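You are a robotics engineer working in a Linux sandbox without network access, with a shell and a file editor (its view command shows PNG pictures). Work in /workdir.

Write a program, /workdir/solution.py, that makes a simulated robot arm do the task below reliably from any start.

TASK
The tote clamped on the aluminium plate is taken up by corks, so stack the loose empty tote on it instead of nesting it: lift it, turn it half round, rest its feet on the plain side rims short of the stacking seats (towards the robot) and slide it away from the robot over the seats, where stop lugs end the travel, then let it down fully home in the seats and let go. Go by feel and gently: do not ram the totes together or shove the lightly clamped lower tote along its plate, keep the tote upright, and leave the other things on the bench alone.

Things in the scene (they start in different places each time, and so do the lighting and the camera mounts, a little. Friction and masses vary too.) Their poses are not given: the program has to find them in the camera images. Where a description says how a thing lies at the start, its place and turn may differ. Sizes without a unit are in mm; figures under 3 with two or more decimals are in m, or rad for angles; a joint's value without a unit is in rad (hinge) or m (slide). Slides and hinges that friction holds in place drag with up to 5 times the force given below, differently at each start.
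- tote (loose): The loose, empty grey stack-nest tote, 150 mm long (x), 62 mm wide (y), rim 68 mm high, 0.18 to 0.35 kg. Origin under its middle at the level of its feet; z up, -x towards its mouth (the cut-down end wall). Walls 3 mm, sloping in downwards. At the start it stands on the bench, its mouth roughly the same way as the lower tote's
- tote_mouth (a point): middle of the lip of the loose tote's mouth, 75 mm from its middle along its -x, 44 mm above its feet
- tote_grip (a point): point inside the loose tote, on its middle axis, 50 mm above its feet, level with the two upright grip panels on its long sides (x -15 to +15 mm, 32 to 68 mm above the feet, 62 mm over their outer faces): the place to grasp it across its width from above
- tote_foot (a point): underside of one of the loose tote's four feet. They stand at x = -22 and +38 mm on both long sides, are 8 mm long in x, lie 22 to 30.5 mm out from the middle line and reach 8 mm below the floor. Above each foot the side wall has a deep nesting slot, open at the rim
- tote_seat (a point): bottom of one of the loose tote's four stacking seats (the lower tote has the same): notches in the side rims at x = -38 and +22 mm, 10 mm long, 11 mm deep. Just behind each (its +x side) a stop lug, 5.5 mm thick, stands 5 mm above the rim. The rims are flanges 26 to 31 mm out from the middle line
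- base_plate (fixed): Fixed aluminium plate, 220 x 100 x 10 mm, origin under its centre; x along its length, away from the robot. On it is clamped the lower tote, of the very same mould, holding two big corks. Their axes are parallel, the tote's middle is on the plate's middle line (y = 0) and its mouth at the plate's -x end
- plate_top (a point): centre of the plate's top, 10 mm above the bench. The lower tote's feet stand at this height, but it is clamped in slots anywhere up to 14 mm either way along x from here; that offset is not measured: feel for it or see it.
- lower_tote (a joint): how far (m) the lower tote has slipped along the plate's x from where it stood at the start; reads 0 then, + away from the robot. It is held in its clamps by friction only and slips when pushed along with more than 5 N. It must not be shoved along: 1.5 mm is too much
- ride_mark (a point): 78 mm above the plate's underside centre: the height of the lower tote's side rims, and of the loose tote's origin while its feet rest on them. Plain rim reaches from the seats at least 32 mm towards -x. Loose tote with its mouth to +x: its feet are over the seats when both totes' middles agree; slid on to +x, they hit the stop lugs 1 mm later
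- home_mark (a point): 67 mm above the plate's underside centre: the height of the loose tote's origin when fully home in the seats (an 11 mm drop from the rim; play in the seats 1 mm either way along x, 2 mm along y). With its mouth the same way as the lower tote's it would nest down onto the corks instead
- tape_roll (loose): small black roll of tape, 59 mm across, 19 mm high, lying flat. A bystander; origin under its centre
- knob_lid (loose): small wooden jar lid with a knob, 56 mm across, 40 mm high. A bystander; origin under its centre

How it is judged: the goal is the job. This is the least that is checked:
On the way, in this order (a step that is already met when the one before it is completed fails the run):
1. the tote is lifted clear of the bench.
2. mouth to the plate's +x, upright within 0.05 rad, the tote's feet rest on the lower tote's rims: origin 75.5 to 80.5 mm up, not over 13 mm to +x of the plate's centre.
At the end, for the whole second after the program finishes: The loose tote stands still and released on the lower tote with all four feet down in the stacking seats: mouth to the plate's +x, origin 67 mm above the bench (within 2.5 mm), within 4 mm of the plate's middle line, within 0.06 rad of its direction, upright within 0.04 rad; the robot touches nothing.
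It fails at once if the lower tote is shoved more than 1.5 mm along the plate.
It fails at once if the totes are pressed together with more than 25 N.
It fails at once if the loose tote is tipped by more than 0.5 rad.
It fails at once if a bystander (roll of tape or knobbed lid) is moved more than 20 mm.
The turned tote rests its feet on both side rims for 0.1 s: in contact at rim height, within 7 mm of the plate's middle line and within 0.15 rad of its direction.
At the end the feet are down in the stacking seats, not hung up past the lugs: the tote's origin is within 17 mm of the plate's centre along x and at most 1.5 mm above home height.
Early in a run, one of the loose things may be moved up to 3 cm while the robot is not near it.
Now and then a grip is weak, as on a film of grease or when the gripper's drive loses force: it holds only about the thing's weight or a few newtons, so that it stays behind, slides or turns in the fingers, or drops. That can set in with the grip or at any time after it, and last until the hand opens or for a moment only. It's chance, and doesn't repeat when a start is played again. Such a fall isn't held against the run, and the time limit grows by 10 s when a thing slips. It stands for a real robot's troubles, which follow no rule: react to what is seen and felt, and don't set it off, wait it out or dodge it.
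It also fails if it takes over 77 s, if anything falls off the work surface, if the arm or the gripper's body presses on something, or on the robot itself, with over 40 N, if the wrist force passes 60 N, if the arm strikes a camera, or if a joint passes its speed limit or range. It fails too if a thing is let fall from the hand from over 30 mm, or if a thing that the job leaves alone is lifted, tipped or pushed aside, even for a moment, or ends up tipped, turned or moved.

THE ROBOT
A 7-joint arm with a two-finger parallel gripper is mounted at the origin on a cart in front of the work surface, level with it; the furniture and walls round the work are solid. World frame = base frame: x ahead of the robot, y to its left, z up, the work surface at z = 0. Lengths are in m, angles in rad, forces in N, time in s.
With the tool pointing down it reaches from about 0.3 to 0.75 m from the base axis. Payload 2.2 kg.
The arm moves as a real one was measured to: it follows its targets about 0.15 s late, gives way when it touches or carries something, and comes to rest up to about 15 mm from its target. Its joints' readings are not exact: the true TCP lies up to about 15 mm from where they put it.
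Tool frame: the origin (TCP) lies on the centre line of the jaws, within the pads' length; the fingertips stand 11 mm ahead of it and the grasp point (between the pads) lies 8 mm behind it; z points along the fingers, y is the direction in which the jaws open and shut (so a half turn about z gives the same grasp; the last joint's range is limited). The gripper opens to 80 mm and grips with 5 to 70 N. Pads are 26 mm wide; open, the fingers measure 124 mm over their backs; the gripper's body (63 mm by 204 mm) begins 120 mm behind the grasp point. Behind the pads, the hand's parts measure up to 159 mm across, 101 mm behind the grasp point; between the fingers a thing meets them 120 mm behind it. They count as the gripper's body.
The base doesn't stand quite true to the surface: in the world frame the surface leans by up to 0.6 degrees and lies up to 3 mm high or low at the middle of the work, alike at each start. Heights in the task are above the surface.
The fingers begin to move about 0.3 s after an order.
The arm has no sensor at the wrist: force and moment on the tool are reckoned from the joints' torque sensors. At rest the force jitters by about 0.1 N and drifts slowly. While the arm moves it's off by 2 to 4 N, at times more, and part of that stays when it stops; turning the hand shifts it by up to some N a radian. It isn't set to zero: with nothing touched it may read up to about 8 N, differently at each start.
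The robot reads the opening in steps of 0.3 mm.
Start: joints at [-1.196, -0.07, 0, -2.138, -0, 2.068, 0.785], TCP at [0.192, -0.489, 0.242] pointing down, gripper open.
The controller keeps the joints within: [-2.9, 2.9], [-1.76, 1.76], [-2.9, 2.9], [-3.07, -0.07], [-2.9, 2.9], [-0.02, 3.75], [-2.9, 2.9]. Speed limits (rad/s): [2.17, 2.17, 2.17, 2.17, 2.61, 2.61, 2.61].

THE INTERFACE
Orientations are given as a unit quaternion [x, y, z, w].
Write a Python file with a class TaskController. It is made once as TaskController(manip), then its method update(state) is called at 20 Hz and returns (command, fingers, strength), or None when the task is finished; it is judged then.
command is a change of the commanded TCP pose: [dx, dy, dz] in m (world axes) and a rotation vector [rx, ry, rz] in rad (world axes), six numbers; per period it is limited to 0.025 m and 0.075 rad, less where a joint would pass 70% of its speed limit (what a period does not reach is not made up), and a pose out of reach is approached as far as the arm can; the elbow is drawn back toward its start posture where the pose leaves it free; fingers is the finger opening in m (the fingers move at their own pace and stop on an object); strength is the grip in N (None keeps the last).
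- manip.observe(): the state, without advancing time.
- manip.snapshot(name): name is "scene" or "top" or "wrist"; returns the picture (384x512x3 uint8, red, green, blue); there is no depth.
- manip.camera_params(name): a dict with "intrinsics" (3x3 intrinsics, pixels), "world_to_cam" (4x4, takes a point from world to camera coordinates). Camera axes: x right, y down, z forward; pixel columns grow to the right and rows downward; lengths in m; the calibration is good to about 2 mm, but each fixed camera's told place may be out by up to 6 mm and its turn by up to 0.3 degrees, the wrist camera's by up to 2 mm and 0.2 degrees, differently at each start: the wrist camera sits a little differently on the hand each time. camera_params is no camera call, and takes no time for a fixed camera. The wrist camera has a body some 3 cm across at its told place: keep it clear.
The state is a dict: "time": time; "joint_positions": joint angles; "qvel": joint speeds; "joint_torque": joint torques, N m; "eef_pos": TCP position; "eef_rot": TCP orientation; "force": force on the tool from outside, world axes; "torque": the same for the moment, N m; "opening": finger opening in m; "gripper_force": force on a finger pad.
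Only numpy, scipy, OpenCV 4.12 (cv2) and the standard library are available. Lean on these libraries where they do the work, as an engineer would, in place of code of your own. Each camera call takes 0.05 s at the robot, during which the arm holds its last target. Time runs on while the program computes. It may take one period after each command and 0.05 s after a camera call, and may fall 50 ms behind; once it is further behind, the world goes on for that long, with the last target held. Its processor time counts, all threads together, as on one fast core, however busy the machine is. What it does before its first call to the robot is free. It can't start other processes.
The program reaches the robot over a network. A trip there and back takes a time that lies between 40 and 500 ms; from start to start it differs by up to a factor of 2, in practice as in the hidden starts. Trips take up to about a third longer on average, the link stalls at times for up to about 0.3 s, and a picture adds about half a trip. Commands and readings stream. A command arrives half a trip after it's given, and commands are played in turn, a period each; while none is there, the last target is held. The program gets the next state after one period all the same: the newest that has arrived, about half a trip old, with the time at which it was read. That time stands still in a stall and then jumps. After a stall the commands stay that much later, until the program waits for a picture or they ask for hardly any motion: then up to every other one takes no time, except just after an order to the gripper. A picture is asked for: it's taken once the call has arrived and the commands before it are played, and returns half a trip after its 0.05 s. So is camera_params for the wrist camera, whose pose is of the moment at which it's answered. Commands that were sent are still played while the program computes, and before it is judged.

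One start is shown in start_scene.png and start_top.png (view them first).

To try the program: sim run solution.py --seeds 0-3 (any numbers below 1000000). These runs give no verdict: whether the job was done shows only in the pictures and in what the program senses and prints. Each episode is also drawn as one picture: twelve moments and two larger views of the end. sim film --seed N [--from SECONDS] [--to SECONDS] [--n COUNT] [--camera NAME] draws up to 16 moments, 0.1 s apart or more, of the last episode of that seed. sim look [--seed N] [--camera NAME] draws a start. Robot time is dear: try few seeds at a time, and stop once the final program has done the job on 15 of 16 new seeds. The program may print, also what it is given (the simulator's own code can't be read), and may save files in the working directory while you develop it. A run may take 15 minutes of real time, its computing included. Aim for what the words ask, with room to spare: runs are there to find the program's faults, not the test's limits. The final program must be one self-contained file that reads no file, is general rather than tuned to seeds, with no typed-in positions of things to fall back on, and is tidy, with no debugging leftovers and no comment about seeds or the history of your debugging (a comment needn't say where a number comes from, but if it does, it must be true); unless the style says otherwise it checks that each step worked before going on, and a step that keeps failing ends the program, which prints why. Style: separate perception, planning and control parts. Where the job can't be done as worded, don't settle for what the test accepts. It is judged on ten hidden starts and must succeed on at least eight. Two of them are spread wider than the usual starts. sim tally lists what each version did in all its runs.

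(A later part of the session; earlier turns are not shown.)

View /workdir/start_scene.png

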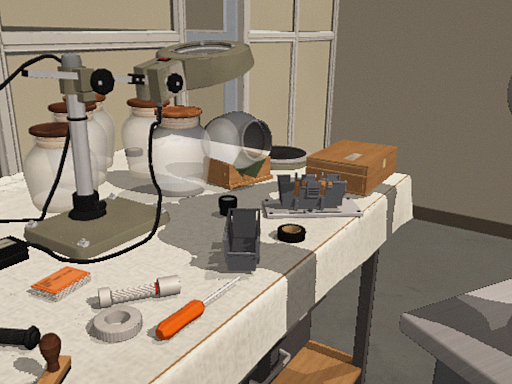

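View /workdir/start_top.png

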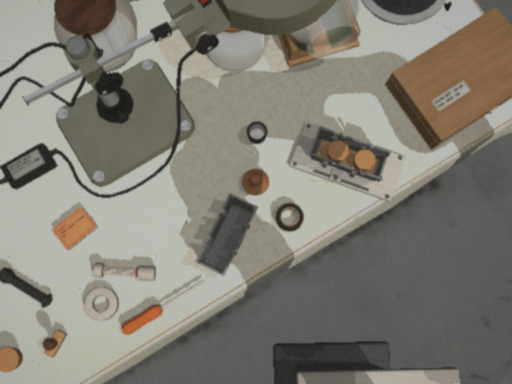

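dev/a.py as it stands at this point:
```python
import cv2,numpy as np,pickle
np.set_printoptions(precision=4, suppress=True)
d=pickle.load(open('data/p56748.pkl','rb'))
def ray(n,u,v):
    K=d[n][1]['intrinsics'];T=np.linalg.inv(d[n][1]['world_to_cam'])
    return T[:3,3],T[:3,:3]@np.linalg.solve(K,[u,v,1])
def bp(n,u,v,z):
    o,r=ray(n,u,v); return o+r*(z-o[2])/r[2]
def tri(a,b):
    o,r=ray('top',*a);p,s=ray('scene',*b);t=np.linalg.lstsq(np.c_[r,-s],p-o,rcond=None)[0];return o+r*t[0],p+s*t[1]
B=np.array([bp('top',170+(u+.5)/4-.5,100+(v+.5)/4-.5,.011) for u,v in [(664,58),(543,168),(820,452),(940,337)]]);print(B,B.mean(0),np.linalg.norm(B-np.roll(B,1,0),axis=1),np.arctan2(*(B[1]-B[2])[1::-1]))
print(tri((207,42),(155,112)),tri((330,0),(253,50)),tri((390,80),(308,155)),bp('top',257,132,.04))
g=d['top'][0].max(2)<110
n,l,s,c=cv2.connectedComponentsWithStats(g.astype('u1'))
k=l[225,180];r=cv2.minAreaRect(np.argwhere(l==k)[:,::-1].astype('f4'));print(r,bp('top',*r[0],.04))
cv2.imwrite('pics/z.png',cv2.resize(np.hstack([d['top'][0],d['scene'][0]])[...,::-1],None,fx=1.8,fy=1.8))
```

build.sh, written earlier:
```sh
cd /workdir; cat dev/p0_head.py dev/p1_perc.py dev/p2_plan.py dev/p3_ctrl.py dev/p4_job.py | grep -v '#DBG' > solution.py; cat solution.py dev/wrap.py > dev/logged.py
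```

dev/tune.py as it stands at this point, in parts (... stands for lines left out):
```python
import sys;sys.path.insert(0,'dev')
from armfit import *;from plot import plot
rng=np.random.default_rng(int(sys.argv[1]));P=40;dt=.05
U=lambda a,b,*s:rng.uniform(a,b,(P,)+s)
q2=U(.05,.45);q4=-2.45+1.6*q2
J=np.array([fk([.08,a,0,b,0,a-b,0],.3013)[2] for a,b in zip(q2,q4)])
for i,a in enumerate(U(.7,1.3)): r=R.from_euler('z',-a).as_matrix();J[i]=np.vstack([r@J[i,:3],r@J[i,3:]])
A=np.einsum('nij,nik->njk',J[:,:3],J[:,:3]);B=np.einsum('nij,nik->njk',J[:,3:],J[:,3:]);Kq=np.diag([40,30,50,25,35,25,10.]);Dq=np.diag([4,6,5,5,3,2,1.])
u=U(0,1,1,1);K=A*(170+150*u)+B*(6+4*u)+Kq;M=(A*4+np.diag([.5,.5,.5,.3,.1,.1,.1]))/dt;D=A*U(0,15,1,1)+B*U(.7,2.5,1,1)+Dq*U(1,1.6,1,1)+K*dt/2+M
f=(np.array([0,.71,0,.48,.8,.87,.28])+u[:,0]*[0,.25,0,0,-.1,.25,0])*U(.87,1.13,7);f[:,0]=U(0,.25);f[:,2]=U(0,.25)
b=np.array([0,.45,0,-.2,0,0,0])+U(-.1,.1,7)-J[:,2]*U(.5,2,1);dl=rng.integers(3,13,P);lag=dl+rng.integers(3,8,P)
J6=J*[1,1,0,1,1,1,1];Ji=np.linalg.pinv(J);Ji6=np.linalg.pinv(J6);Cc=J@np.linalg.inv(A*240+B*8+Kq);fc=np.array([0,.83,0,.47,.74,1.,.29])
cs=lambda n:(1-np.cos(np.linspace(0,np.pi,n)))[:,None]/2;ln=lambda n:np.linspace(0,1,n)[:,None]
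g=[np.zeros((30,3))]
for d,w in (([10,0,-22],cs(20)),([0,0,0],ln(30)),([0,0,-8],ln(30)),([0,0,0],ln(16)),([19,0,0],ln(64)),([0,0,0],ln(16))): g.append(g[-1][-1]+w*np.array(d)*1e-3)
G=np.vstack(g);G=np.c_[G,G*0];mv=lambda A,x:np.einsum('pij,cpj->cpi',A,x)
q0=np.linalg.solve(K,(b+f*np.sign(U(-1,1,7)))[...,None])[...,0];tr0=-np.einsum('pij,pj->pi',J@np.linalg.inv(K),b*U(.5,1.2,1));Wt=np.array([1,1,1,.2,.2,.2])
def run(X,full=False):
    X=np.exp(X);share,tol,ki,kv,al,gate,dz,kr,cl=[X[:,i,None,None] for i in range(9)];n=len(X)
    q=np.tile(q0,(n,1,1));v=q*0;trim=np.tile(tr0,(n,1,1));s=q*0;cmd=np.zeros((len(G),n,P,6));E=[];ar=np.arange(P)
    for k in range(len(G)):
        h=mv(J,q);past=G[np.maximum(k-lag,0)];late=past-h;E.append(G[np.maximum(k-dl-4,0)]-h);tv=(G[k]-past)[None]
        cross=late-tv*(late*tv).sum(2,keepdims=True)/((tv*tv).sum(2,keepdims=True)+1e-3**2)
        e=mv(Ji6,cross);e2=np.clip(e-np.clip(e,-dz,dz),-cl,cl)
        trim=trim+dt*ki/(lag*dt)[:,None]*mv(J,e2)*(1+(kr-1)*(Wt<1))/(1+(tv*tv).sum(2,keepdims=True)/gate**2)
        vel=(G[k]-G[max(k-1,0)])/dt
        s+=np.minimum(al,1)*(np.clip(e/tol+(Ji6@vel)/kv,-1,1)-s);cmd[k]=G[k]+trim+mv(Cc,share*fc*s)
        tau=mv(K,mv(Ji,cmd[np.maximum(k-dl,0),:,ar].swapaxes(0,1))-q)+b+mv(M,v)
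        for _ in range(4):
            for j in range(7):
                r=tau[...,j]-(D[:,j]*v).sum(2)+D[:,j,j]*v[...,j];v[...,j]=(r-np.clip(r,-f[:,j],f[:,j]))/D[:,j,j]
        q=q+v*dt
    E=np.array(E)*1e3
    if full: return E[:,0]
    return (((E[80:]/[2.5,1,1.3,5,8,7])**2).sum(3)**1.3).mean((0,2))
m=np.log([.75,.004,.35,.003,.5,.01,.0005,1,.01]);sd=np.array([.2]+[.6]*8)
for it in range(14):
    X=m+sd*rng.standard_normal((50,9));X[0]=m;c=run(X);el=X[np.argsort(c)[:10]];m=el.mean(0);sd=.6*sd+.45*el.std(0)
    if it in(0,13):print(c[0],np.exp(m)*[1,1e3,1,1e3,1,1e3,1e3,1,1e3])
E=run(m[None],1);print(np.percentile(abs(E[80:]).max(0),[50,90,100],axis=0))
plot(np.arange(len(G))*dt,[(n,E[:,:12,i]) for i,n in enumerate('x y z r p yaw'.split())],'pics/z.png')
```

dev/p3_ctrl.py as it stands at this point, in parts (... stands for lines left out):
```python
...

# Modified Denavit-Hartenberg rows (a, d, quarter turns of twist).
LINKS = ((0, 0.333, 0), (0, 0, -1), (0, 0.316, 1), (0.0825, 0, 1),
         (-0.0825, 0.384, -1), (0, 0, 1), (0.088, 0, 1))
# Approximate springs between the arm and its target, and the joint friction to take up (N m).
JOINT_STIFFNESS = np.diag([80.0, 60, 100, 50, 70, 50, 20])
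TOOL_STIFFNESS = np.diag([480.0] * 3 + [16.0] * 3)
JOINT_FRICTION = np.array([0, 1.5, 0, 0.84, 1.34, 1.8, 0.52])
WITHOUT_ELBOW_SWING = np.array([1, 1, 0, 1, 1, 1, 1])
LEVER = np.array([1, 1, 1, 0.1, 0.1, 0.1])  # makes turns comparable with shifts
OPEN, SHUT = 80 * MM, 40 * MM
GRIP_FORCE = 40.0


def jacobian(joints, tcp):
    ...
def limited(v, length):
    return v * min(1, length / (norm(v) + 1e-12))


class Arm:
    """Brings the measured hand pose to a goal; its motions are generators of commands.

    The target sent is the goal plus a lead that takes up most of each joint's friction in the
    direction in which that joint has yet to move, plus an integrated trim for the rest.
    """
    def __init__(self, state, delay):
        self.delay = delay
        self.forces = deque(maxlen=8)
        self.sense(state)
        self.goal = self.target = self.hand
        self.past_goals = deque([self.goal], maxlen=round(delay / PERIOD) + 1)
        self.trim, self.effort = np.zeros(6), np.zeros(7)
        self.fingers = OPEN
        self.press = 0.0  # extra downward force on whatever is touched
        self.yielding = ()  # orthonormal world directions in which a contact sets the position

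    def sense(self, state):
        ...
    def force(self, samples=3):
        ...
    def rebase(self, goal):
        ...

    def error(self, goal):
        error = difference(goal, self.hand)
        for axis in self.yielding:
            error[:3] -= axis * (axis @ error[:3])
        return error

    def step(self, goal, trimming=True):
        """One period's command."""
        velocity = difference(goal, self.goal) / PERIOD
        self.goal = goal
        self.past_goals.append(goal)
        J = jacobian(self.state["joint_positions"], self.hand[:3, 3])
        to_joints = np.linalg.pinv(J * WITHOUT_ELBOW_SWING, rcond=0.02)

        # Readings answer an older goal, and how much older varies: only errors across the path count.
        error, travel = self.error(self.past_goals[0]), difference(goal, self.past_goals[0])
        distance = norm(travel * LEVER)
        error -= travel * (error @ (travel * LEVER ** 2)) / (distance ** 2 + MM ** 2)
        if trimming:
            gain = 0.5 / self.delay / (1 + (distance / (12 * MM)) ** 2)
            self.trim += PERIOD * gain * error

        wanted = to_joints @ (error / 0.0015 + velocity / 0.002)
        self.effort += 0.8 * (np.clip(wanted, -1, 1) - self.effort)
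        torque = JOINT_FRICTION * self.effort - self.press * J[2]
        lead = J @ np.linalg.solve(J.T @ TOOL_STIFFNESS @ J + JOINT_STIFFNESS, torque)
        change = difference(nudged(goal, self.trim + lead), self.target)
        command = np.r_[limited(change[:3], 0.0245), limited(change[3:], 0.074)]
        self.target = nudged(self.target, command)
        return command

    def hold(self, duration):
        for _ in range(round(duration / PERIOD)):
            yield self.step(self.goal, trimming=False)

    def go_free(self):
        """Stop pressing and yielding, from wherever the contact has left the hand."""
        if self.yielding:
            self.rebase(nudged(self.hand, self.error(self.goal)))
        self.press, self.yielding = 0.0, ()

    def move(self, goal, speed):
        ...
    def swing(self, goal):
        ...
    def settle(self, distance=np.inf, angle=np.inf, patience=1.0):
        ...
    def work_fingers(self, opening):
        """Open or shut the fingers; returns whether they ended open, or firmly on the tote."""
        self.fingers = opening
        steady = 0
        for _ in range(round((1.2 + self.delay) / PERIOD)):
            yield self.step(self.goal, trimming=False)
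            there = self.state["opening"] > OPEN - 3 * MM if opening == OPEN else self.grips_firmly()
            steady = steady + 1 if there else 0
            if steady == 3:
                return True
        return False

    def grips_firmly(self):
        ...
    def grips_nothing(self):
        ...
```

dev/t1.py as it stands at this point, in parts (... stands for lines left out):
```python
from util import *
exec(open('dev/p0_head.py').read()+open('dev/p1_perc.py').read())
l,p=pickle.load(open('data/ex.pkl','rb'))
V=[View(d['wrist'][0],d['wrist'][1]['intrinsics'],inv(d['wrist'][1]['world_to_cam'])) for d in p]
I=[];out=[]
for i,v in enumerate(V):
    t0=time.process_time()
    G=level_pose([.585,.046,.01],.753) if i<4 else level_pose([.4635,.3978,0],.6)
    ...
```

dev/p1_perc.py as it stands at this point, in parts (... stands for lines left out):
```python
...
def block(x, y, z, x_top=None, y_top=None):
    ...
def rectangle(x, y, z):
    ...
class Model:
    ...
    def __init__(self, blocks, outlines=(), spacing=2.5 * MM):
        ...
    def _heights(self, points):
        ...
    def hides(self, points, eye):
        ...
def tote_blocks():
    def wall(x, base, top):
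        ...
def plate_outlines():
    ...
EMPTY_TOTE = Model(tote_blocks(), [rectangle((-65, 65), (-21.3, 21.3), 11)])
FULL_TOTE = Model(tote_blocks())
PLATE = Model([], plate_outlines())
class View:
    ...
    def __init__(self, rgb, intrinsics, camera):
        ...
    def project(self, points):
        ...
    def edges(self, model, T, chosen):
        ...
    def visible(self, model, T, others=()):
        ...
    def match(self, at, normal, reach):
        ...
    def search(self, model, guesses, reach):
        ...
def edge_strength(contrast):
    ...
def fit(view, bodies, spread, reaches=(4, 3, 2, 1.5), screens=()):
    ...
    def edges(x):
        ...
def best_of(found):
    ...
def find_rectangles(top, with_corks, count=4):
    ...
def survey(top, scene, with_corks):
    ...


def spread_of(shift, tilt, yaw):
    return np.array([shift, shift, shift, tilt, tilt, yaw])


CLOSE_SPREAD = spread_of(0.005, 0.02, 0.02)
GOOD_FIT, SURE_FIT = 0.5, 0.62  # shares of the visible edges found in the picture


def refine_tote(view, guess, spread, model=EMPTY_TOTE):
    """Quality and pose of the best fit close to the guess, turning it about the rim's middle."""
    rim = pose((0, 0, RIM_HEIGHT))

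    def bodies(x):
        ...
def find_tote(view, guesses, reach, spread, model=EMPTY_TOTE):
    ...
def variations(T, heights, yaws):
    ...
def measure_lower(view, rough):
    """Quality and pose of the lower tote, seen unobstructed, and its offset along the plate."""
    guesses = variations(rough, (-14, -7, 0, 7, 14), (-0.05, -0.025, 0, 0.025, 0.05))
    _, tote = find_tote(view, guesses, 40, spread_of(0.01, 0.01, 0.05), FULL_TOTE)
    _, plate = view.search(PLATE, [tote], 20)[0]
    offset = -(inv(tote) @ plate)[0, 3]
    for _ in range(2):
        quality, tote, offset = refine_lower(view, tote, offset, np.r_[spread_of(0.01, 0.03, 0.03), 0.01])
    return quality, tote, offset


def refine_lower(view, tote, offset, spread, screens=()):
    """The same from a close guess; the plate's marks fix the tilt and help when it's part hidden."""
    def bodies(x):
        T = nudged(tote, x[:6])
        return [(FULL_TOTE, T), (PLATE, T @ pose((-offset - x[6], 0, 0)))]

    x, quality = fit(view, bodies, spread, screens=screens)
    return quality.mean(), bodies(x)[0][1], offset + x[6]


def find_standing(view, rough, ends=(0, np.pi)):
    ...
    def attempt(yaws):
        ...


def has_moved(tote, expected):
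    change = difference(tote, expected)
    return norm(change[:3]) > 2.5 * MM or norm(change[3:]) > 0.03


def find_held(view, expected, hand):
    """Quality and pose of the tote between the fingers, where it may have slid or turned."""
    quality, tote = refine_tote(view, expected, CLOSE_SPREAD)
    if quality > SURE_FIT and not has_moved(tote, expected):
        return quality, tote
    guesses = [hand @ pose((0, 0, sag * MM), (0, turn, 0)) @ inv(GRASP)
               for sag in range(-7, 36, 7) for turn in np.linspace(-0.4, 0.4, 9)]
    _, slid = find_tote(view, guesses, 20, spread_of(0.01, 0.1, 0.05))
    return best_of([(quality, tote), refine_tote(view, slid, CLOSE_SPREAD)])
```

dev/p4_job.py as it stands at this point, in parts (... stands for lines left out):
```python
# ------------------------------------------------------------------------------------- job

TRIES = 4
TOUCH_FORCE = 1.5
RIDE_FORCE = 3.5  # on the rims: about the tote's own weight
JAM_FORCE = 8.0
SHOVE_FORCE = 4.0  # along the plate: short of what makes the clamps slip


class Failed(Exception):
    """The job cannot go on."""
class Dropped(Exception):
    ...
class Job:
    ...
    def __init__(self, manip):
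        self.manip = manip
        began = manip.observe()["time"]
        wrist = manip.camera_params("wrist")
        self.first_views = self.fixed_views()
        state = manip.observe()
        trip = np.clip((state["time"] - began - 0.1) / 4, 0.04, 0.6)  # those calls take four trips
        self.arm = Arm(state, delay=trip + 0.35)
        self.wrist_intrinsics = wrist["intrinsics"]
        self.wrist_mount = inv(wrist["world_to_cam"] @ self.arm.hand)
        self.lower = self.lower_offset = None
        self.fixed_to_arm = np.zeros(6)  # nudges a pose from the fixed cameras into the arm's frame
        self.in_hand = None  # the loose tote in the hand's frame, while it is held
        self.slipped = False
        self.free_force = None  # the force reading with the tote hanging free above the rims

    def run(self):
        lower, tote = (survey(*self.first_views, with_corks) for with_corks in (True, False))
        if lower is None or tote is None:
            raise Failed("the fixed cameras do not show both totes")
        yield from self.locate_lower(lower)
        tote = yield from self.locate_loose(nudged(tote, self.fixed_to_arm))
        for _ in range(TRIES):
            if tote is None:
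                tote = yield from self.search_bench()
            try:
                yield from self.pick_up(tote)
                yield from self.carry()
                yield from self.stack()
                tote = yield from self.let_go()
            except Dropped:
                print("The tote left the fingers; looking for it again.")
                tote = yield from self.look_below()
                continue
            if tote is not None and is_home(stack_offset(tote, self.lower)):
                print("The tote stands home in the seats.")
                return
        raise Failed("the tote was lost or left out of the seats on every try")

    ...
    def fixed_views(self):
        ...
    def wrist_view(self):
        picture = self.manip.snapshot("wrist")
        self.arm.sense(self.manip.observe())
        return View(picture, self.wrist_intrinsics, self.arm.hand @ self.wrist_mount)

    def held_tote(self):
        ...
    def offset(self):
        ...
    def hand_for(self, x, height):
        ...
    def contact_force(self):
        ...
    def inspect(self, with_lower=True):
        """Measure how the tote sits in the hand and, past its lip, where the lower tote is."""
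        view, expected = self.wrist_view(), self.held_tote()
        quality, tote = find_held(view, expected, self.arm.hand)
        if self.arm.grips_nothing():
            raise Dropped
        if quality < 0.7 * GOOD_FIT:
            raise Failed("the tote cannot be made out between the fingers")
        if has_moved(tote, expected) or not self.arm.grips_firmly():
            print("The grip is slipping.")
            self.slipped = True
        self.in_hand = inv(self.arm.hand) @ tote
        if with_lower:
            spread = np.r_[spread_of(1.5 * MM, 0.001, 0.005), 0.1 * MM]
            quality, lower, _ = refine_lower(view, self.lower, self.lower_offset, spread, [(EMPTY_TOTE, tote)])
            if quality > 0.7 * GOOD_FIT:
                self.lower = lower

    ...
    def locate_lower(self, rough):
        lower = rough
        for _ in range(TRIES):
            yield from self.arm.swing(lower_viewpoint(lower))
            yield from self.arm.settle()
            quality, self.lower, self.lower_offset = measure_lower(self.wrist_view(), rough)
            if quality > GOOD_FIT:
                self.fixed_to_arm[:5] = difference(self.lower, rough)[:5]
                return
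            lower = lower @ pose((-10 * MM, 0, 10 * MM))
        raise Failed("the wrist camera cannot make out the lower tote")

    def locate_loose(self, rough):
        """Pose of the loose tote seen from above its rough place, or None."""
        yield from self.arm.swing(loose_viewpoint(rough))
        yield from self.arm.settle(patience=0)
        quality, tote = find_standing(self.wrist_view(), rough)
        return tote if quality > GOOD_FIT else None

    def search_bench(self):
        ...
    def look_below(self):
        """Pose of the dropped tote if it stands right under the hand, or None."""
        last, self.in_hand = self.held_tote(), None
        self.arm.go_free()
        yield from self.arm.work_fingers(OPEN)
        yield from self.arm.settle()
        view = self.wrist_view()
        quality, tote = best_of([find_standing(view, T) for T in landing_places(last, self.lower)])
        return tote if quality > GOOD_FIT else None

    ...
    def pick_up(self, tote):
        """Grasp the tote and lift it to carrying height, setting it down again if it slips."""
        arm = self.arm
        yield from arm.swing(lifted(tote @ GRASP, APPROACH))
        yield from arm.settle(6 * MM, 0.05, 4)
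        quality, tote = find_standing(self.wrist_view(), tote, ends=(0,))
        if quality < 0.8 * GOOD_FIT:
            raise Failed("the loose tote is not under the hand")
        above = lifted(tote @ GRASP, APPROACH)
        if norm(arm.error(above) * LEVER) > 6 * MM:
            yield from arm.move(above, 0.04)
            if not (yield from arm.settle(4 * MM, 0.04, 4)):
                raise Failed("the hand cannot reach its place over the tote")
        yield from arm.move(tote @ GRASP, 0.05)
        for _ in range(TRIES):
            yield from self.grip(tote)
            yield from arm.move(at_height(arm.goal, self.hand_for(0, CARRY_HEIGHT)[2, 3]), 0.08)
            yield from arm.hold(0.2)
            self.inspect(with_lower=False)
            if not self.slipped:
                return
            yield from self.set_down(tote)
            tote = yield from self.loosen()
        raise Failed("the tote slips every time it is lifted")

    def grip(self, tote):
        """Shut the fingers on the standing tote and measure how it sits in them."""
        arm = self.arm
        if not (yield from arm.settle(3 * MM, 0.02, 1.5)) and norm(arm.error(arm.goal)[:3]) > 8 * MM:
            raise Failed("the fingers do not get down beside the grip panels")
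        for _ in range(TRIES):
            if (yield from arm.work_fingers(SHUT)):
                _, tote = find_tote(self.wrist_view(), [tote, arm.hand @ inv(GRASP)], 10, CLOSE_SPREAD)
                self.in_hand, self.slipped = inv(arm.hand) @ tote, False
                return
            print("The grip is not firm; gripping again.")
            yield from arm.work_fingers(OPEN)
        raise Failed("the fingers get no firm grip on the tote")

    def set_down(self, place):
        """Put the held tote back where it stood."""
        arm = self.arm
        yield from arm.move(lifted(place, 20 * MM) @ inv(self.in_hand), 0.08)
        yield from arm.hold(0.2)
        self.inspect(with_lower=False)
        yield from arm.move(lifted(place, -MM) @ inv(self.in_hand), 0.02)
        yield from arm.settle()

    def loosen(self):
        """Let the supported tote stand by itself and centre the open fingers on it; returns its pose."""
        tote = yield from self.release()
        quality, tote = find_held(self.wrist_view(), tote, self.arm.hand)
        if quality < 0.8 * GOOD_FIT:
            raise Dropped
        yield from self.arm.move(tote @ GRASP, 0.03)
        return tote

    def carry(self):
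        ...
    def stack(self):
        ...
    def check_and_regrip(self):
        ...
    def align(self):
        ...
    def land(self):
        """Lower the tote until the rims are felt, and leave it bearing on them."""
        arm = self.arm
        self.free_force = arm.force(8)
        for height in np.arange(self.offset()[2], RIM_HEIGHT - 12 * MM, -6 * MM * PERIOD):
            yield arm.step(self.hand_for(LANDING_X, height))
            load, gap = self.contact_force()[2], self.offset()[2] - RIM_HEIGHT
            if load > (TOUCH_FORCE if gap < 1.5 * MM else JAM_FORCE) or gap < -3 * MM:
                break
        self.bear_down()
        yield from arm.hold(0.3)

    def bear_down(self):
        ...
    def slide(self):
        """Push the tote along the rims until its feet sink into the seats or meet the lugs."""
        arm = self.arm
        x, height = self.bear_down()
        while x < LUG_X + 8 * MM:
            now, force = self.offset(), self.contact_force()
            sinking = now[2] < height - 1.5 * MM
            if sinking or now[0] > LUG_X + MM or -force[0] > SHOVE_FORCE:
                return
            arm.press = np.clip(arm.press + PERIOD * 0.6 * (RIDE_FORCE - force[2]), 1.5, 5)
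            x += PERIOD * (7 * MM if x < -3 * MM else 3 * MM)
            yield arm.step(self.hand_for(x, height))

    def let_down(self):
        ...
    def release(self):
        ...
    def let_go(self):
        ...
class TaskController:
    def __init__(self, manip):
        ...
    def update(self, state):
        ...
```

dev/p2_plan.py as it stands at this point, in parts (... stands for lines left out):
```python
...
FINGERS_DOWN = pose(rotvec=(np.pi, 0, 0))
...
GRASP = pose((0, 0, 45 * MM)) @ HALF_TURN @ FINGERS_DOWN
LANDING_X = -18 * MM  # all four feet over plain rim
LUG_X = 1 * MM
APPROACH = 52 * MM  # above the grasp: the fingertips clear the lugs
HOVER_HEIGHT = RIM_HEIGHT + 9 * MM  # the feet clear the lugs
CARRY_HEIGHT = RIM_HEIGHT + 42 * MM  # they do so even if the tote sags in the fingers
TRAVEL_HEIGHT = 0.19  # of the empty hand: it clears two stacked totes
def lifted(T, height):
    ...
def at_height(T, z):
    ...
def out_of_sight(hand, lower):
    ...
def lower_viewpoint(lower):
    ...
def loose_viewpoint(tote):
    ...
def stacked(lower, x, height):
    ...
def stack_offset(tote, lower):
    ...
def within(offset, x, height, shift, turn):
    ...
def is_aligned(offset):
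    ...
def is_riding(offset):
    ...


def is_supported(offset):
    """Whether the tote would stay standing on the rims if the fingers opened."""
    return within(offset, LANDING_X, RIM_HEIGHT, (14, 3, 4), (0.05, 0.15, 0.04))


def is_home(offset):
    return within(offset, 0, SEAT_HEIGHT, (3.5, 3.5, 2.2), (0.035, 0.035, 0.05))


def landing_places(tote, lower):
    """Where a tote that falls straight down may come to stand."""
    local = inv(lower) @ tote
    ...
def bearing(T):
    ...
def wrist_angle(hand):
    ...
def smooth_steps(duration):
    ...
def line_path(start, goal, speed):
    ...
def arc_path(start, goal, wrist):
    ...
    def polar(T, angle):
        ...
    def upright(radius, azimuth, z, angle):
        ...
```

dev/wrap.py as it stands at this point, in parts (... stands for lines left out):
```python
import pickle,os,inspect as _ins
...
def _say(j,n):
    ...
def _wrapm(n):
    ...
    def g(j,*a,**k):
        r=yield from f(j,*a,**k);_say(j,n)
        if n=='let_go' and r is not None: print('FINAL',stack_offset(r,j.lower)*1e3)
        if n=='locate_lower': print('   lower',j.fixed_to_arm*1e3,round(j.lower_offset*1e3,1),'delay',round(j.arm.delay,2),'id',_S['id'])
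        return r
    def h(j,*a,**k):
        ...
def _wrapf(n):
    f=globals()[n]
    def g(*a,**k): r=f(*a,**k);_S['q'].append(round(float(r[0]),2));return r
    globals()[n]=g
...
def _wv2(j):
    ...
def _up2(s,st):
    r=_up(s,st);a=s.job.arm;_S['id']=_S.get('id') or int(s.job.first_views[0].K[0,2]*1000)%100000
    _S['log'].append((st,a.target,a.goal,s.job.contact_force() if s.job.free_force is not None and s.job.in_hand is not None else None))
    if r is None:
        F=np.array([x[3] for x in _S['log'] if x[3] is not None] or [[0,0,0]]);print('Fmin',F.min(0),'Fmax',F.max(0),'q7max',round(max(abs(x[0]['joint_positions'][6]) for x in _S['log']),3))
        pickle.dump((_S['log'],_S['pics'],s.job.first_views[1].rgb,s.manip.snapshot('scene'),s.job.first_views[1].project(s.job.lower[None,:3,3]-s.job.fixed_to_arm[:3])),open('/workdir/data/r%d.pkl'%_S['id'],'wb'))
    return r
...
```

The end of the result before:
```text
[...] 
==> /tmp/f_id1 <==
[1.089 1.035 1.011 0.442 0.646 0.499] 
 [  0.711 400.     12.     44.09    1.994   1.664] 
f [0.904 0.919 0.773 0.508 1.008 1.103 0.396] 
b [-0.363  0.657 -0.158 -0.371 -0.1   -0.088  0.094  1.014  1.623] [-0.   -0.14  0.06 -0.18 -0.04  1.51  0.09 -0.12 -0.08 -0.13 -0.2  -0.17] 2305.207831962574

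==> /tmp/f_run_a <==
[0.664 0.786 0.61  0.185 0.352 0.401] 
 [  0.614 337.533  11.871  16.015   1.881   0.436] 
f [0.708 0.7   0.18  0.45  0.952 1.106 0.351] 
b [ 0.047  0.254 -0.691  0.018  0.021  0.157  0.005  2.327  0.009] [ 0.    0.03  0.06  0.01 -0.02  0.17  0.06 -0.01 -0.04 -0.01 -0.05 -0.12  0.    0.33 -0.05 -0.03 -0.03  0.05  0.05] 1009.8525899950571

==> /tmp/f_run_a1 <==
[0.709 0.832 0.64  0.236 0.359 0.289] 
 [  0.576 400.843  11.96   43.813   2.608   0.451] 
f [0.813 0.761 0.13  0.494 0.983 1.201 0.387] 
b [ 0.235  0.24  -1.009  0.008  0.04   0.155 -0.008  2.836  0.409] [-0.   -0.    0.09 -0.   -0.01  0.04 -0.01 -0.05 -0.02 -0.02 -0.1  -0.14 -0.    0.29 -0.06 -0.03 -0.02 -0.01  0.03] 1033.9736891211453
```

```bash
cd /workdir; python3 - <<'E'
s=open('dev/tune.py').read()
a=s.index("u=U(0,1,1,1)");b=s.index("J6=J*")
s=s[:a]+'''FIT=np.array([[208,6.2,0,2.6,1.35,.67,.86,.54,.67,1.07,.275,.4,-.26,.08],[180,5.5,8.5,.7,1.4,.9,.69,.5,.78,.85,.27,.3,-.05,.04],[337,11.9,16,1.9,.45,.2,.7,.45,.95,1.1,.35,.25,.02,.15]])
z=rng.dirichlet([.4,.4,.5],P)@FIT;c=z[:,:,None,None];ks=U(.9,1.1,1,1)
K=(A*c[:,0]+B*c[:,1]+Kq)*ks;M=(A*4+np.diag([.5,.5,.5,.3,.1,.1,.1]))*c[:,5]/dt;D=A*c[:,2]+B*c[:,3]+Dq*c[:,4]+K*dt/2+M
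f=np.c_[U(0,.4),z[:,6],U(0,.4),z[:,7:11]]*U(.88,1.12,7);b=U(-.08,.08,7);b[:,[1,3,5]]+=z[:,11:];load=-J[:,2]*U(1,2.3,1)
dl=rng.integers(4,14,P);lag=dl+rng.integers(1,6,P)
'''+s[b:]
s=s.replace("P=40","P=48").replace("for d,w in (([10,0,-22],cs(20))","for d,w in (([0,0,-52],cs(20)),([0,0,0],ln(30)),([0,0,120],cs(30)),([0,0,0],ln(40)),([8,0,-33],cs(26))")
s=s.replace("share,tol,ki,kv,al,gate,dz,kr,cl=[X[:,i,None,None] for i in range(9)];n=len(X)","fb,tol,ki,kv,al,gate,ka=[X[:,i,None,None] for i in range(7)];n=len(X);sh=np.zeros((n,P,7));sh[:,:,[1,3,4,5,6]]=X[:,None,7:];ka=ka*float(sys.argv[2]);Kc=A*240+B*8+Kq")
s=s.replace(";e2=np.clip(e-np.clip(e,-dz,dz),-cl,cl)",";gt=dt/(lag*dt)[:,None]/(1+(tv*tv).sum(2,keepdims=True)/gate**2)")
s=s.replace("trim=trim+dt*ki/(lag*dt)[:,None]*mv(J,e2)*(1+(kr-1)*(Wt<1))/(1+(tv*tv).sum(2,keepdims=True)/gate**2)","trim=trim+ki*gt*cross;sh=np.clip(sh+ka*gt*mv(Kc,e)*S[np.maximum(k-lag,0),:,ar].swapaxes(0,1),fc*.3,fc*1.3)")
s=s.replace("E=[];","E=[];S=np.zeros((len(G),n,P,7));").replace("np.clip(e/tol+(Ji6@vel)/kv,-1,1)-s);","np.clip(np.clip(e/tol,-fb,fb)+(Ji6@vel)/kv,-1,1)-s);S[k]=s;").replace("share*fc*s","sh*s").replace("-q)+b+","-q)+b+load*(k>80)+").replace("E[80:]","E[206:]")
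s=s.replace("m=np.log([.75,.004,.35,.003,.5,.01,.0005,1,.01]);sd=np.array([.2]+[.6]*8)","m=np.log([1.5,.0015,.5,.002,.8,.012,.2,.75,.42,.67,.9,.26]);sd=np.array([.7]*7+[.25]*5)").replace("(50,9)","(50,12)").replace("range(14)","range(18)").replace("(0,13)","(0,17)").replace("[1,1e3,1,1e3,1,1e3,1e3,1,1e3]","np.r_[1,1e3,1,1e3,1,1e3,np.ones(6)]")
open('dev/tune2.py','w').write(s)
E
export OMP_NUM_THREADS=1; for i in 1 2; do for a in 0 1; do python3 dev/tune2.py $i $a > /tmp/u$i$a 2>&1 & done; done; wait; tail /tmp/u[12][01]
```

```text
==> /tmp/u10 <==
0.5170077562671579 [ 1.157  1.52   0.451  1.945  0.824 10.155  0.203  0.671  0.505  0.736  0.935  0.251]
0.25337254231557604 [ 1.713  0.314  0.539  1.186  0.895 28.038  0.887  0.625  0.479  0.463  1.001  0.206]
[[ 0.76   0.565  0.802  1.935  1.878  1.417]
 [ 1.09   0.941  1.204  3.321  3.782  4.135]
 [ 2.372  1.412  2.831  5.825  4.474 10.588]]

==> /tmp/u11 <==
0.5005461056471082 [2.082 1.286 0.578 2.739 0.866 9.726 0.156 0.747 0.441 0.668 0.84  0.243]
0.17924822400156978 [ 2.674  0.737  0.503  1.573  2.514 53.352  0.146  0.631  0.177  0.287  0.769  0.16 ]
[[0.747 0.549 0.752 1.507 1.782 1.353]
 [1.31  1.    1.127 2.484 2.362 2.372]
 [1.841 1.775 1.742 3.065 3.012 9.061]]

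==> /tmp/u20 <==
0.6164910032169174 [1.86  1.339 0.445 2.119 0.681 6.615 0.177 0.667 0.404 0.644 0.929 0.273]
0.31291888411915175 [ 1.745  0.845  0.485  1.497  0.624 42.017  0.148  0.559  0.505  0.598  0.998  0.252]
[[0.961 0.544 1.003 1.945 1.841 1.403]
 [1.356 0.952 1.969 3.557 3.991 3.753]
 [1.725 1.562 2.501 5.428 4.741 5.584]]

==> /tmp/u21 <==
0.6825898132539222 [1.776 1.35  0.573 2.137 0.696 7.803 0.207 0.775 0.415 0.656 0.871 0.266]
0.19962983451254893 [ 2.612  0.264  0.523  0.943  1.965 30.494  0.15   0.616  0.136  0.522  0.781  0.461]
[[0.841 0.568 0.733 1.385 1.669 1.702]
 [1.283 1.067 1.075 2.126 2.501 3.547]
 [1.485 1.307 1.401 2.696 3.733 4.194]]
```

```bash
cd /workdir; python3 - <<'E'
def sub(fn,*pairs):
    s=open(fn).read()
    for a,b in pairs:
        assert a in s,a
        s=s.replace(a,b)
    open(fn,'w').write(s)
sub('dev/p3_ctrl.py',
("[0, 1.5, 0, 0.84, 1.34, 1.8, 0.52]","[0, 1.2, 0, 0.84, 1.2, 1.8, 0.5]"),
("to move, plus an integrated trim for the rest.","to move, plus an integrated trim for the rest.\n    The friction is learnt on the way: a joint that runs past its goal gets less lead."),
("        self.trim, self.effort = np.zeros(6), np.zeros(7)\n","        self.past_efforts = deque([np.zeros(7)], maxlen=self.past_goals.maxlen)\n        self.trim, self.friction = np.zeros(6), JOINT_FRICTION\n        self.payload = 0.0\n"),
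("def step(self, goal, trimming=True):","def step(self, goal, trimming=True, leading=True):"),
('''        if trimming:
            gain = 0.5 / self.delay / (1 + (distance / (12 * MM)) ** 2)
            self.trim += PERIOD * gain * error

        wanted = to_joints @ (error / 0.0015 + velocity / 0.002)
        self.effort += 0.8 * (np.clip(wanted, -1, 1) - self.effort)
        torque = JOINT_FRICTION * self.effort - self.press * J[2]
        lead = J @ np.linalg.solve(J.T @ TOOL_STIFFNESS @ J + JOINT_STIFFNESS, torque)
''','''        rate = trimming * PERIOD / self.delay / (1 + (distance / (25 * MM)) ** 2)
        self.trim += 0.5 * rate * error
        if not self.yielding:
            shortfall = stiffness @ to_joints @ error * self.past_efforts[0]
            self.friction = np.clip(self.friction + 0.15 * rate * shortfall,
                                    0.4 * JOINT_FRICTION, 1.5 * JOINT_FRICTION)

        wanted = np.clip(to_joints @ error / 0.001, -2, 2) + to_joints @ velocity / 0.0015
        self.past_efforts.append(leading * np.clip(wanted, -1, 1))
        torque = self.friction * self.past_efforts[-1] + (self.payload - self.press) * J[2]
        lead = J @ np.linalg.solve(stiffness, torque)
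'''),
("rcond=0.02)\n","rcond=0.02)\n        stiffness = J.T @ TOOL_STIFFNESS @ J + JOINT_STIFFNESS\n"),
("    def go_free",'''    def stand_still(self):
        """Drop the lead, so that friction stops the joints."""
        for _ in range(6):
            yield self.step(self.goal, trimming=False, leading=False)

    def go_free'''),
("        self.fingers = opening\n","        self.fingers, self.payload = opening, 0.0\n"))
sub('dev/p1_perc.py',
("GOOD_FIT, SURE_FIT = 0.5, 0.62 ","POOR_FIT, GOOD_FIT, SURE_FIT = 0.33, 0.43, 0.6 "),
("def find_held(view, expected, hand):","def find_held(view, expected, hand, enough=SURE_FIT):"),
("if quality > SURE_FIT and not","if quality > enough and not"),
("    return quality.mean(), bodies(x)[0][1], offset + x[6]\n",'''    return quality.max(), bodies(x)[0][1], offset + x[6]


def track_lower(view, lower, offset, upper):
    """The lower tote's pose, corrected by what shows of it and the plate past the upper tote."""
    spread = np.r_[spread_of(1.5 * MM, 0.001, 0.005), 0.1 * MM]
    quality, seen, _ = refine_lower(view, lower, offset, spread, [(EMPTY_TOTE, upper)])
    return seen if quality > SURE_FIT else lower
'''.replace("quality.max(), b","quality, b").replace("if quality >","if quality.max() >")),
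("    return quality, tote, offset\n","    return quality.min(), tote, offset\n"),
('''"""The same from a close guess; the plate's marks fix the tilt and help when it's part hidden."""''','''"""Fit the lower tote and the plate's marks together: both qualities, the pose and the offset."""'''))
sub('dev/p4_job.py',
("TOUCH_FORCE = 1.5","TOTE_WEIGHT = 2.6\nTOUCH_FORCE = 1.5"),
("RIDE_FORCE = 3.5  # on the rims: about the tote's own weight","RIDE_FORCE = 3.5  # on the rims while sliding"),
('        picture = self.manip.snapshot("wrist")','        yield from self.arm.stand_still()\n        picture = self.manip.snapshot("wrist")'),
("        view, expected = self.wrist_view(), self.held_tote()\n        quality, tote = find_held(view, expected, self.arm.hand)","        view = yield from self.wrist_view()\n        expected = self.held_tote()\n        quality, tote = find_held(view, expected, self.arm.hand, 0.8 * self.grip_fit)"),
("        self.slipped = False\n","        self.grip_fit = 0.0  # how well it fitted the picture when it was gripped\n        self.slipped = False\n"),
('''            spread = np.r_[spread_of(1.5 * MM, 0.001, 0.005), 0.1 * MM]
            quality, lower, _ = refine_lower(view, self.lower, self.lower_offset, spread, [(EMPTY_TOTE, tote)])
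            if quality > 0.7 * GOOD_FIT:
                self.lower = lower
''',"            self.lower = track_lower(view, self.lower, self.lower_offset, tote)\n"),
("            quality, self.lower, self.lower_offset = measure_lower(self.wrist_view(), rough)","            view = yield from self.wrist_view()\n            quality, self.lower, self.lower_offset = measure_lower(view, rough)"),
("        yield from self.arm.settle(patience=0)\n        quality, tote = find_standing(self.wrist_view(), rough)","        view = yield from self.wrist_view()\n        quality, tote = find_standing(view, rough)"),
("        yield from self.arm.settle()\n        view = self.wrist_view()","        view = yield from self.wrist_view()"),
("        quality, tote = find_standing(self.wrist_view(), tote,","        view = yield from self.wrist_view()\n        quality, tote = find_standing(view, tote,"),
("                _, tote = find_tote(self.wrist_view(), [","                view = yield from self.wrist_view()\n                self.grip_fit, tote = find_tote(view, ["),
("inv(arm.hand) @ tote, False\n","inv(arm.hand) @ tote, False\n                arm.payload = TOTE_WEIGHT\n"),
("        quality, tote = find_held(self.wrist_view(), tote,","        view = yield from self.wrist_view()\n        quality, tote = find_held(view, tote,"),
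('''        yield from self.arm.settle()
        quality, tote = find_tote(self.wrist_view(), [tote], 10, CLOSE_SPREAD)
''','''        yield from self.arm.hold(0.4)
        view = yield from self.wrist_view()
        quality, tote = find_tote(view, [tote], 10, CLOSE_SPREAD)
        self.lower = track_lower(view, self.lower, self.lower_offset, tote)
'''),
("            yield from arm.hold(0.2)\n            self.inspect(","            self.inspect("),("        yield from arm.hold(0.2)\n        self.inspect(","        self.inspect("),
(" self.inspect("," yield from self.inspect("),("0.7 * GOOD_FIT","POOR_FIT"),("0.8 * GOOD_FIT","POOR_FIT"),
("is_home(stack_offset(tote, self.lower))","is_home(stack_offset(tote, self.lower), slack=1.0)"),
("        self.bear_down()\n        yield from arm.hold(0.3)\n","        self.bear_down()\n"),("        self.bear_down()\n        yield from arm.hold(0.2)\n","        self.bear_down()\n"))
sub('dev/p2_plan.py',("def is_home(offset):\n    return within(offset, 0, SEAT_HEIGHT, (3.5, 3.5, 2.2),","def is_home(offset, slack=0.0):\n    return within(offset, 0, SEAT_HEIGHT, np.add((3.5, 3.5, 2.0), slack),"))
sub('dev/wrap.py',("int(s.job.first_views[0].K[0,2]*1000)","int(abs(s.job.first_views[0].camera[0,3])*1e7)"),
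("        r=yield from f(j,*a,**k);_say(j,n)","        L=j.lower;r=yield from f(j,*a,**k)\n        if n in('inspect','let_go') and L is not j.lower: _S['q'].append(str(difference(j.lower,L)[[0,1,2,5]]*1e3))\n        _say(j,n)"),
("round(float(r[0]),2)","round(float(np.min(r[0])),2)"),
("print('Fmin'","print('fric',a.friction,'ymax',round(_S.get('y',0)*1e3,1),'Fmin'"),
("    if r is None:\n","    j=s.job\n    if j.in_hand is not None and j.free_force is not None:\n        o=j.offset()\n        if o[2]<.071 and abs(o[0])<.04: _S['y']=max(_S.get('y',0),abs(o[1]))\n    if r is None:\n"))
E
sh dev/build.sh; sim run dev/logged.py --seeds 3-6
```

```text
seed 3: stopped at 5.99 s: the program stopped with an error, or used up its computing time (5.99 s, 0.57 s of it while the program computed)
  peaks (forces smoothed over 0.04 s; joint_speed as a share of its limit): {'wrist_N': 2.58, 'joint_speed': 0.24}
  printed:
    Traceback (most recent call last):
      File "/workdir/dev/logged.py", line 1062, in _up2
        r=_up(s,st);a=s.job.arm;_S['id']=_S.get('id') or int(abs(s.job.first_views[0].camera[0,3])*1e7)%100000
      File "/workdir/dev/logged.py", line 1020, in update
        command = next(self.steps)
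      File "/workdir/dev/logged.py", line 737, in run
        yield from self.locate_lower(lower)
      File "/workdir/dev/logged.py", line 1041, in g
        L=j.lower;r=yield from f(j,*a,**k)
                    ^^^^^^^^^^^^^^^^^^^^^^
      File "/workdir/dev/logged.py", line 805, in locate_lower
        view = yield from self.wrist_view()
                          ~~~~~~~~~~~~~~~^^
      File "/workdir/dev/logged.py", line 1058, in _wv2
        v=_wv(j);_S['pics'].append((v.rgb,v.K,v.camera,j.arm.hand,j.lower,j.lower_offset,j.in_hand));return v
                                    ^^^^^
    AttributeError: 'generator' object has no attribute 'rgb'
seed 4: stopped at 6.90 s: the program stopped with an error, or used up its computing time (6.9 s, 0.57 s of it while the program computed)
  peaks (forces smoothed over 0.04 s; joint_speed as a share of its limit): {'wrist_N': 4.11, 'joint_speed': 0.23}
  printed:
    Traceback (most recent call last):
      File "/workdir/dev/logged.py", line 1062, in _up2
        r=_up(s,st);a=s.job.arm;_S['id']=_S.get('id') or int(abs(s.job.first_views[0].camera[0,3])*1e7)%100000
      File "/workdir/dev/logged.py", line 1020, in update
        command = next(self.steps)
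      File "/workdir/dev/logged.py", line 737, in run
        yield from self.locate_lower(lower)
      File "/workdir/dev/logged.py", line 1041, in g
        L=j.lower;r=yield from f(j,*a,**k)
                    ^^^^^^^^^^^^^^^^^^^^^^
      File "/workdir/dev/logged.py", line 805, in locate_lower
        view = yield from self.wrist_view()
                          ~~~~~~~~~~~~~~~^^
      File "/workdir/dev/logged.py", line 1058, in _wv2
        v=_wv(j);_S['pics'].append((v.rgb,v.K,v.camera,j.arm.hand,j.lower,j.lower_offset,j.in_hand));return v
                                    ^^^^^
    AttributeError: 'generator' object has no attribute 'rgb'
seed 5: stopped at 7.06 s: the program stopped with an error, or used up its computing time (7.06 s, 0.56 s of it while the program computed)
  peaks (forces smoothed over 0.04 s; joint_speed as a share of its limit): {'wrist_N': 1.21, 'joint_speed': 0.22}
  printed:
    Traceback (most recent call last):
      File "/workdir/dev/logged.py", line 1062, in _up2
        r=_up(s,st);a=s.job.arm;_S['id']=_S.get('id') or int(abs(s.job.first_views[0].camera[0,3])*1e7)%100000
      File "/workdir/dev/logged.py", line 1020, in update
        command = next(self.steps)
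      File "/workdir/dev/logged.py", line 737, in run
        yield from self.locate_lower(lower)
      File "/workdir/dev/logged.py", line 1041, in g
        L=j.lower;r=yield from f(j,*a,**k)
                    ^^^^^^^^^^^^^^^^^^^^^^
      File "/workdir/dev/logged.py", line 805, in locate_lower
        view = yield from self.wrist_view()
                          ~~~~~~~~~~~~~~~^^
      File "/workdir/dev/logged.py", line 1058, in _wv2
        v=_wv(j);_S['pics'].append((v.rgb,v.K,v.camera,j.arm.hand,j.lower,j.lower_offset,j.in_hand));return v
                                    ^^^^^
    AttributeError: 'generator' object has no attribute 'rgb'
seed 6: stopped at 5.92 s: the program stopped with an error, or used up its computing time (5.92 s, 0.55 s of it while the program computed)
  peaks (forces smoothed over 0.04 s; joint_speed as a share of its limit): {'wrist_N': 1.1, 'joint_speed': 0.21}
  printed:
    Traceback (most recent call last):
      File "/workdir/dev/logged.py", line 1062, in _up2
        r=_up(s,st);a=s.job.arm;_S['id']=_S.get('id') or int(abs(s.job.first_views[0].camera[0,3])*1e7)%100000
      File "/workdir/dev/logged.py", line 1020, in update
        command = next(self.steps)
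      File "/workdir/dev/logged.py", line 737, in run
        yield from self.locate_lower(lower)
      File "/workdir/dev/logged.py", line 1041, in g
        L=j.lower;r=yield from f(j,*a,**k)
                    ^^^^^^^^^^^^^^^^^^^^^^
      File "/workdir/dev/logged.py", line 805, in locate_lower
        view = yield from self.wrist_view()
                          ~~~~~~~~~~~~~~~^^
      File "/workdir/dev/logged.py", line 1058, in _wv2
        v=_wv(j);_S['pics'].append((v.rgb,v.K,v.camera,j.arm.hand,j.lower,j.lower_offset,j.in_hand));return v
                                    ^^^^^
    AttributeError: 'generator' object has no attribute 'rgb'
seed 3 drawn, picture: /workdir/pics/film_26_3.png
seed 4 drawn, picture: /workdir/pics/film_26_4.png
seed 5 drawn, picture: /workdir/pics/film_26_5.png
seed 6 drawn, picture: /workdir/pics/film_26_6.png
4 run
```

```bash
cd /workdir; sed -i 's/v=_wv(j);/v=yield from _wv(j);/' dev/wrap.py; sh dev/build.sh; sim run dev/logged.py --seeds 3 | tee /tmp/o; grep -q Traceback /tmp/o || sim run dev/logged.py --seeds 4-6
```

```text
seed 3: ran (62.47 s, 1.35 s of it while the program computed)
  peaks (forces smoothed over 0.04 s; joint_speed as a share of its limit): {'wrist_N': 4.42, 'joint_speed': 0.28}
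  printed:
      6.8 locate_lower   q=[0.68, 0.68]
       lower [ 11.9  -1.    7.5  -5.7 -27.2   0. ] -11.0 delay 0.67 id 99016
      9.8 locate_loose   q=[0.69]
     16.9 grip           q=[0.61] hand=[ 1.6 -0.4  0.5 -0.8 -3.7  7.1]
    The tote left the fingers; looking for it again.
     20.3 look_below     q=[0.61]
     26.9 grip           q=[0.6] hand=[ 1.7 -0.4 -0.4  0.  -2.4  2. ]
    The tote left the fingers; looking for it again.
     30.1 look_below     q=[0.61]
     37.0 grip           q=[0.6] hand=[ 0.2 -0.5 -2.6 -1.2  1.  -0.3]
     39.5 inspect        q=[0.52] hand=[ 0.1 -0.4 -2.7  0.3  0.6 -0.6]
     42.8 inspect        q=[0.52, 0.93, '[ 0.3  0.4  0.2 -0.5]'] hand=[ 0.3 -0.4 -2.7 -0.5  1.3  0.3] off=[-24.6  -0.1 108.9   4.5  -3.    4. ]
     46.7 inspect        q=[0.53, 0.91, '[-0.4  0.5  0.1 -0.5]'] hand=[ 0.2 -0.4 -2.6 -1.4  3.   0.4] off=[-17.2  -1.5  78.3   0.7  -3.4   0.4]
     48.8 land           q=[] off=[-19.9  -0.7  68.   -0.5   1.   -3.1] F=[-0.7 -0.5  1.5]
     49.7 inspect        q=[0.52, 0.89, '[-0.1 -0.2 -0.   0.4]'] hand=[ 0.1 -0.4 -2.6 -1.5  4.2  1. ] off=[-19.3  -0.7  68.   -1.   -0.8  -2.6] F=[-1.1 -0.6  3.2]
     54.1 slide          q=[] off=[ 0.7 -0.4 66.3  1.   0.1  0.9] F=[-1.4 -0.3  0.7]
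     55.6 let_down       q=[] off=[ 1.6  0.6 56.9 -0.3 -0.3  3.6] F=[-1.8 -0.4  2.2]
     56.5 inspect        q=[0.52, 0.0, '[-0.1  0.6 -0.5  0.1]'] hand=[ 0.1 -0.5 -2.5 -1.8  3.9  0.8] off=[ 1.2  0.2 57.3 -0.2 -0.2  2.5] F=[-2.9  0.   5.3]
     60.4 let_go         q=[0.0, '[ 0.6 -0.7 -0.2 -1.5]']
    FINAL [ 1.2  0.1 57.6  0.  -5.1  1.5]
    The tote stands home in the seats.
    fric [0.  1.  0.  0.3 1.4 2.3 0.5] ymax 1.8 Fmin [-3.  -1.4 -0.3] Fmax [-0.2  0.4  6.8] q7max 0.785
seed 3 drawn, picture: /workdir/pics/film_27_3.png
1 run
seed 4: ran (47.71 s, 0.87 s of it while the program computed)
  peaks (forces smoothed over 0.04 s; joint_speed as a share of its limit): {'wrist_N': 4.11, 'joint_speed': 0.61}
  printed:
      7.9 locate_lower   q=[0.73, 0.74]
       lower [ 20.   -9.9   6.4 -10.9 -31.4   0. ] 3.4 delay 0.64 id 6808
     11.6 locate_loose   q=[0.82]
     18.3 grip           q=[0.75] hand=[ 1.  -0.1 -0.2  1.8  0.6  4.3]
     20.7 inspect        q=[0.7] hand=[ 1.  -0.2 -0.3  1.5  2.3  4. ]
     24.4 inspect        q=[0.66, 0.94, '[0.6 1.7 0.5 1.5]'] hand=[ 0.9 -0.4 -0.2 -0.4  3.3  4.2] off=[-26.4  -0.1 109.9   1.1  -2.5  -1.3]
     29.2 inspect        q=[0.66, 0.94, '[-0.4  0.1  0.1  0.4]'] hand=[ 0.9 -0.4 -0.1 -0.4  2.4  4.4] off=[-18.6  -2.3  76.6  -1.3   1.8  -1.5]
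     31.9 inspect        q=[0.67, 0.95, '[-0.1  0.4  0.1  0.2]'] hand=[ 0.9 -0.4 -0.1 -0.5  3.1  4.3] off=[-17.6   0.3  76.3   1.5  -0.5   1.1]
     34.0 land           q=[] off=[-17.6   2.2  68.1  -0.1  -0.4   3.4] F=[-0.7  0.2  1.8]
     35.0 inspect        q=[0.66, 0.95, '[-0.3  0.  -0.1 -0.4]'] hand=[ 0.8 -0.5 -0.1 -2.6  4.3  4.1] off=[-17.3   1.   68.    0.7  -2.7   2.4] F=[-0.4  1.   4. ]
     39.7 slide          q=[] off=[-0.3 -0.8 65.9 -0.2  3.3 -2.7] F=[ 0.5 -0.2  0.5]
     40.9 let_down       q=[] off=[-0.4 -1.2 58.  -3.7 -2.  -0.7] F=[0.1 0.8 1.6]
     41.7 inspect        q=[0.67, 0.97, '[-0.2  0.6 -0.3  0.3]'] hand=[ 0.8 -0.4 -0.  -1.   4.   4.1] off=[-0.6 -1.6 57.4 -5.9 -2.9 -0.5] F=[-0.4  0.6  3.9]
     45.6 let_go         q=[0.91, '[ 0.6 -0.7 -0.  -1.1]']
    FINAL [-0.5 -1.5 57.1  2.9 -3.7 -1.2]
    The tote stands home in the seats.
    fric [0.  1.1 0.  0.4 1.5 2.3 0.6] ymax 3.0 Fmin [-1.8 -1.6 -0.4] Fmax [0.5 1.5 4.8] q7max 2.088
seed 5: ran (46.46 s, 0.85 s of it while the program computed)
  peaks (forces smoothed over 0.04 s; joint_speed as a share of its limit): {'wrist_N': 3.87, 'joint_speed': 0.26}
  printed:
      8.1 locate_lower   q=[0.74, 0.75]
       lower [ 15.9  -8.    7.1 -12.2 -29.5   0. ] -12.3 delay 0.74 id 49773
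     11.3 locate_loose   q=[0.88]
     18.3 grip           q=[0.76] hand=[ 0.6  0.1 -0.9  0.3 -0.3 -4.3]
     20.8 inspect        q=[0.72] hand=[ 0.3  0.1 -1.1  0.1  4.2 -4.6]
     25.4 inspect        q=[0.67, 0.94, '[0.4 2.6 1.  1.6]'] hand=[ 0.3  0.1 -0.9  0.5  3.1 -4.3] off=[-26.1   0.1 107.5   6.9  -6.1  -1.8]
     30.3 inspect        q=[0.68, 0.92, '[-0.4  0.2  0.5  1.4]'] hand=[ 0.3  0.1 -0.9  0.9  4.5 -4. ] off=[-16.   -1.7  77.7  -2.2  -2.4   0.7]
     32.6 land           q=[] off=[-18.6  -0.1  67.7  -2.2   2.9   3.9] F=[-0.3 -0.3  1.9]
     33.5 inspect        q=[0.67, 0.93, '[-0.2 -0.6 -0.2 -0.7]'] hand=[ 0.1  0.1 -1.   0.8 10.1 -3.8] off=[-17.9  -0.4  67.6  -2.8  -3.7   3.7] F=[-0.2 -0.1  3.4]
     37.8 slide          q=[] off=[-0.2  0.4 65.9  1.6  0.6 -0.2] F=[ 0.4 -0.4  1. ]
     39.4 let_down       q=[] off=[ 1.   0.9 56.8 -0.7 -0.2  0.9] F=[ 0.2 -0.4  1.6]
     40.4 inspect        q=[0.66, 0.0, '[-0.2  0.5 -0.3  0.1]'] hand=[-0.   0.1 -1.   0.6 11.4 -3.8] off=[ 0.5 -0.7 56.7 -2.1 -3.  -0.5] F=[0.4 0.1 3.4]
     44.4 let_go         q=[0.0, '[ 0.8 -0.7 -0.1 -1.6]']
    FINAL [ 0.5 -0.8 57.2 -1.4 -3.8  0.2]
    The tote stands home in the seats.
    fric [0.  1.1 0.  0.3 0.7 2.2 0.5] ymax 1.2 Fmin [-0.5 -1.3 -0.3] Fmax [1.1 0.  4.6] q7max 0.785
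seed 6: ran (52.65 s, 0.9 s of it while the program computed)
  peaks (forces smoothed over 0.04 s; joint_speed as a share of its limit): {'wrist_N': 4.0, 'joint_speed': 0.44}
  printed:
      6.7 locate_lower   q=[0.74, 0.74]
       lower [ 11.5  -3.4   8.8  -6.4 -29.5   0. ] 14.1 delay 0.66 id 27536
     12.1 locate_loose   q=[0.8]
     20.5 grip           q=[0.74] hand=[ 0.1  0.4 -1.   2.9 -1.4  7.9]
     22.9 inspect        q=[0.7] hand=[ 0.2  0.4 -1.1  3.1 -3.9  7.7]
     28.4 inspect        q=[0.71, 0.9, '[ 0.5 -0.1  0.8 -0.8]'] hand=[ 0.2  0.3 -1.1  2.1 -0.2  7.7] off=[-25.7  -2.2 110.7  -5.3  -4.5   0.6]
     33.0 inspect        q=[0.71, 0.9, '[-0.4  0.8 -0.1  1.7]'] hand=[ 0.3  0.3 -1.2  2.  -1.6  7.6] off=[-18.5  -1.9  75.9   0.    1.7  -2.7]
     36.0 inspect        q=[0.71, 0.92, '[ 0.  -0.2 -0.1 -1.3]'] hand=[ 0.2  0.3 -1.2  1.9 -0.8  7.7] off=[-18.9  -1.3  76.8  -1.6   0.    0. ]
     38.5 land           q=[] off=[-19.4  -0.4  67.9  -0.7   0.6  -1.9] F=[-0.8 -0.9  1.6]
     39.3 inspect        q=[0.71, 0.92, '[-0.2  0.1 -0.2  1.1]'] hand=[ 0.1  0.2 -1.1  0.2  1.   7.3] off=[-18.4  -0.9  67.9  -0.7  -2.6  -1.7] F=[-1.1 -1.1  3.7]
     44.1 slide          q=[] off=[-0.3  0.7 65.3  3.8  2.9 -0.7] F=[-1.1 -1.   0.8]
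     45.5 let_down       q=[] off=[ 1.6 -1.  57.2 -6.1 -4.6 -1. ] F=[0.  0.2 1.9]
     46.5 inspect        q=[0.71, 0.0, '[-0.1  0.6 -0.3 -0.5]'] hand=[ 0.2  0.2 -1.   0.4 -2.3  7.1] off=[ 1.3 -1.5 57.4 -5.  -3.3 -1.6] F=[-0.4  0.2  3.9]
     50.5 let_go         q=[0.0, '[ 0.2 -0.7 -0.4 -0.4]']
    FINAL [ 1.2 -1.4 57.5  1.  -0.2 -2.3]
    The tote stands home in the seats.
    fric [0.  1.1 0.  0.3 1.8 2.3 0.6] ymax 2.8 Fmin [-2.4 -1.9 -1.7] Fmax [0.7 0.5 5.1] q7max 2.859
seed 4 drawn, picture: /workdir/pics/film_30_4.png
seed 5 drawn, picture: /workdir/pics/film_30_5.png
seed 6 drawn, picture: /workdir/pics/film_30_6.png
3 run
```

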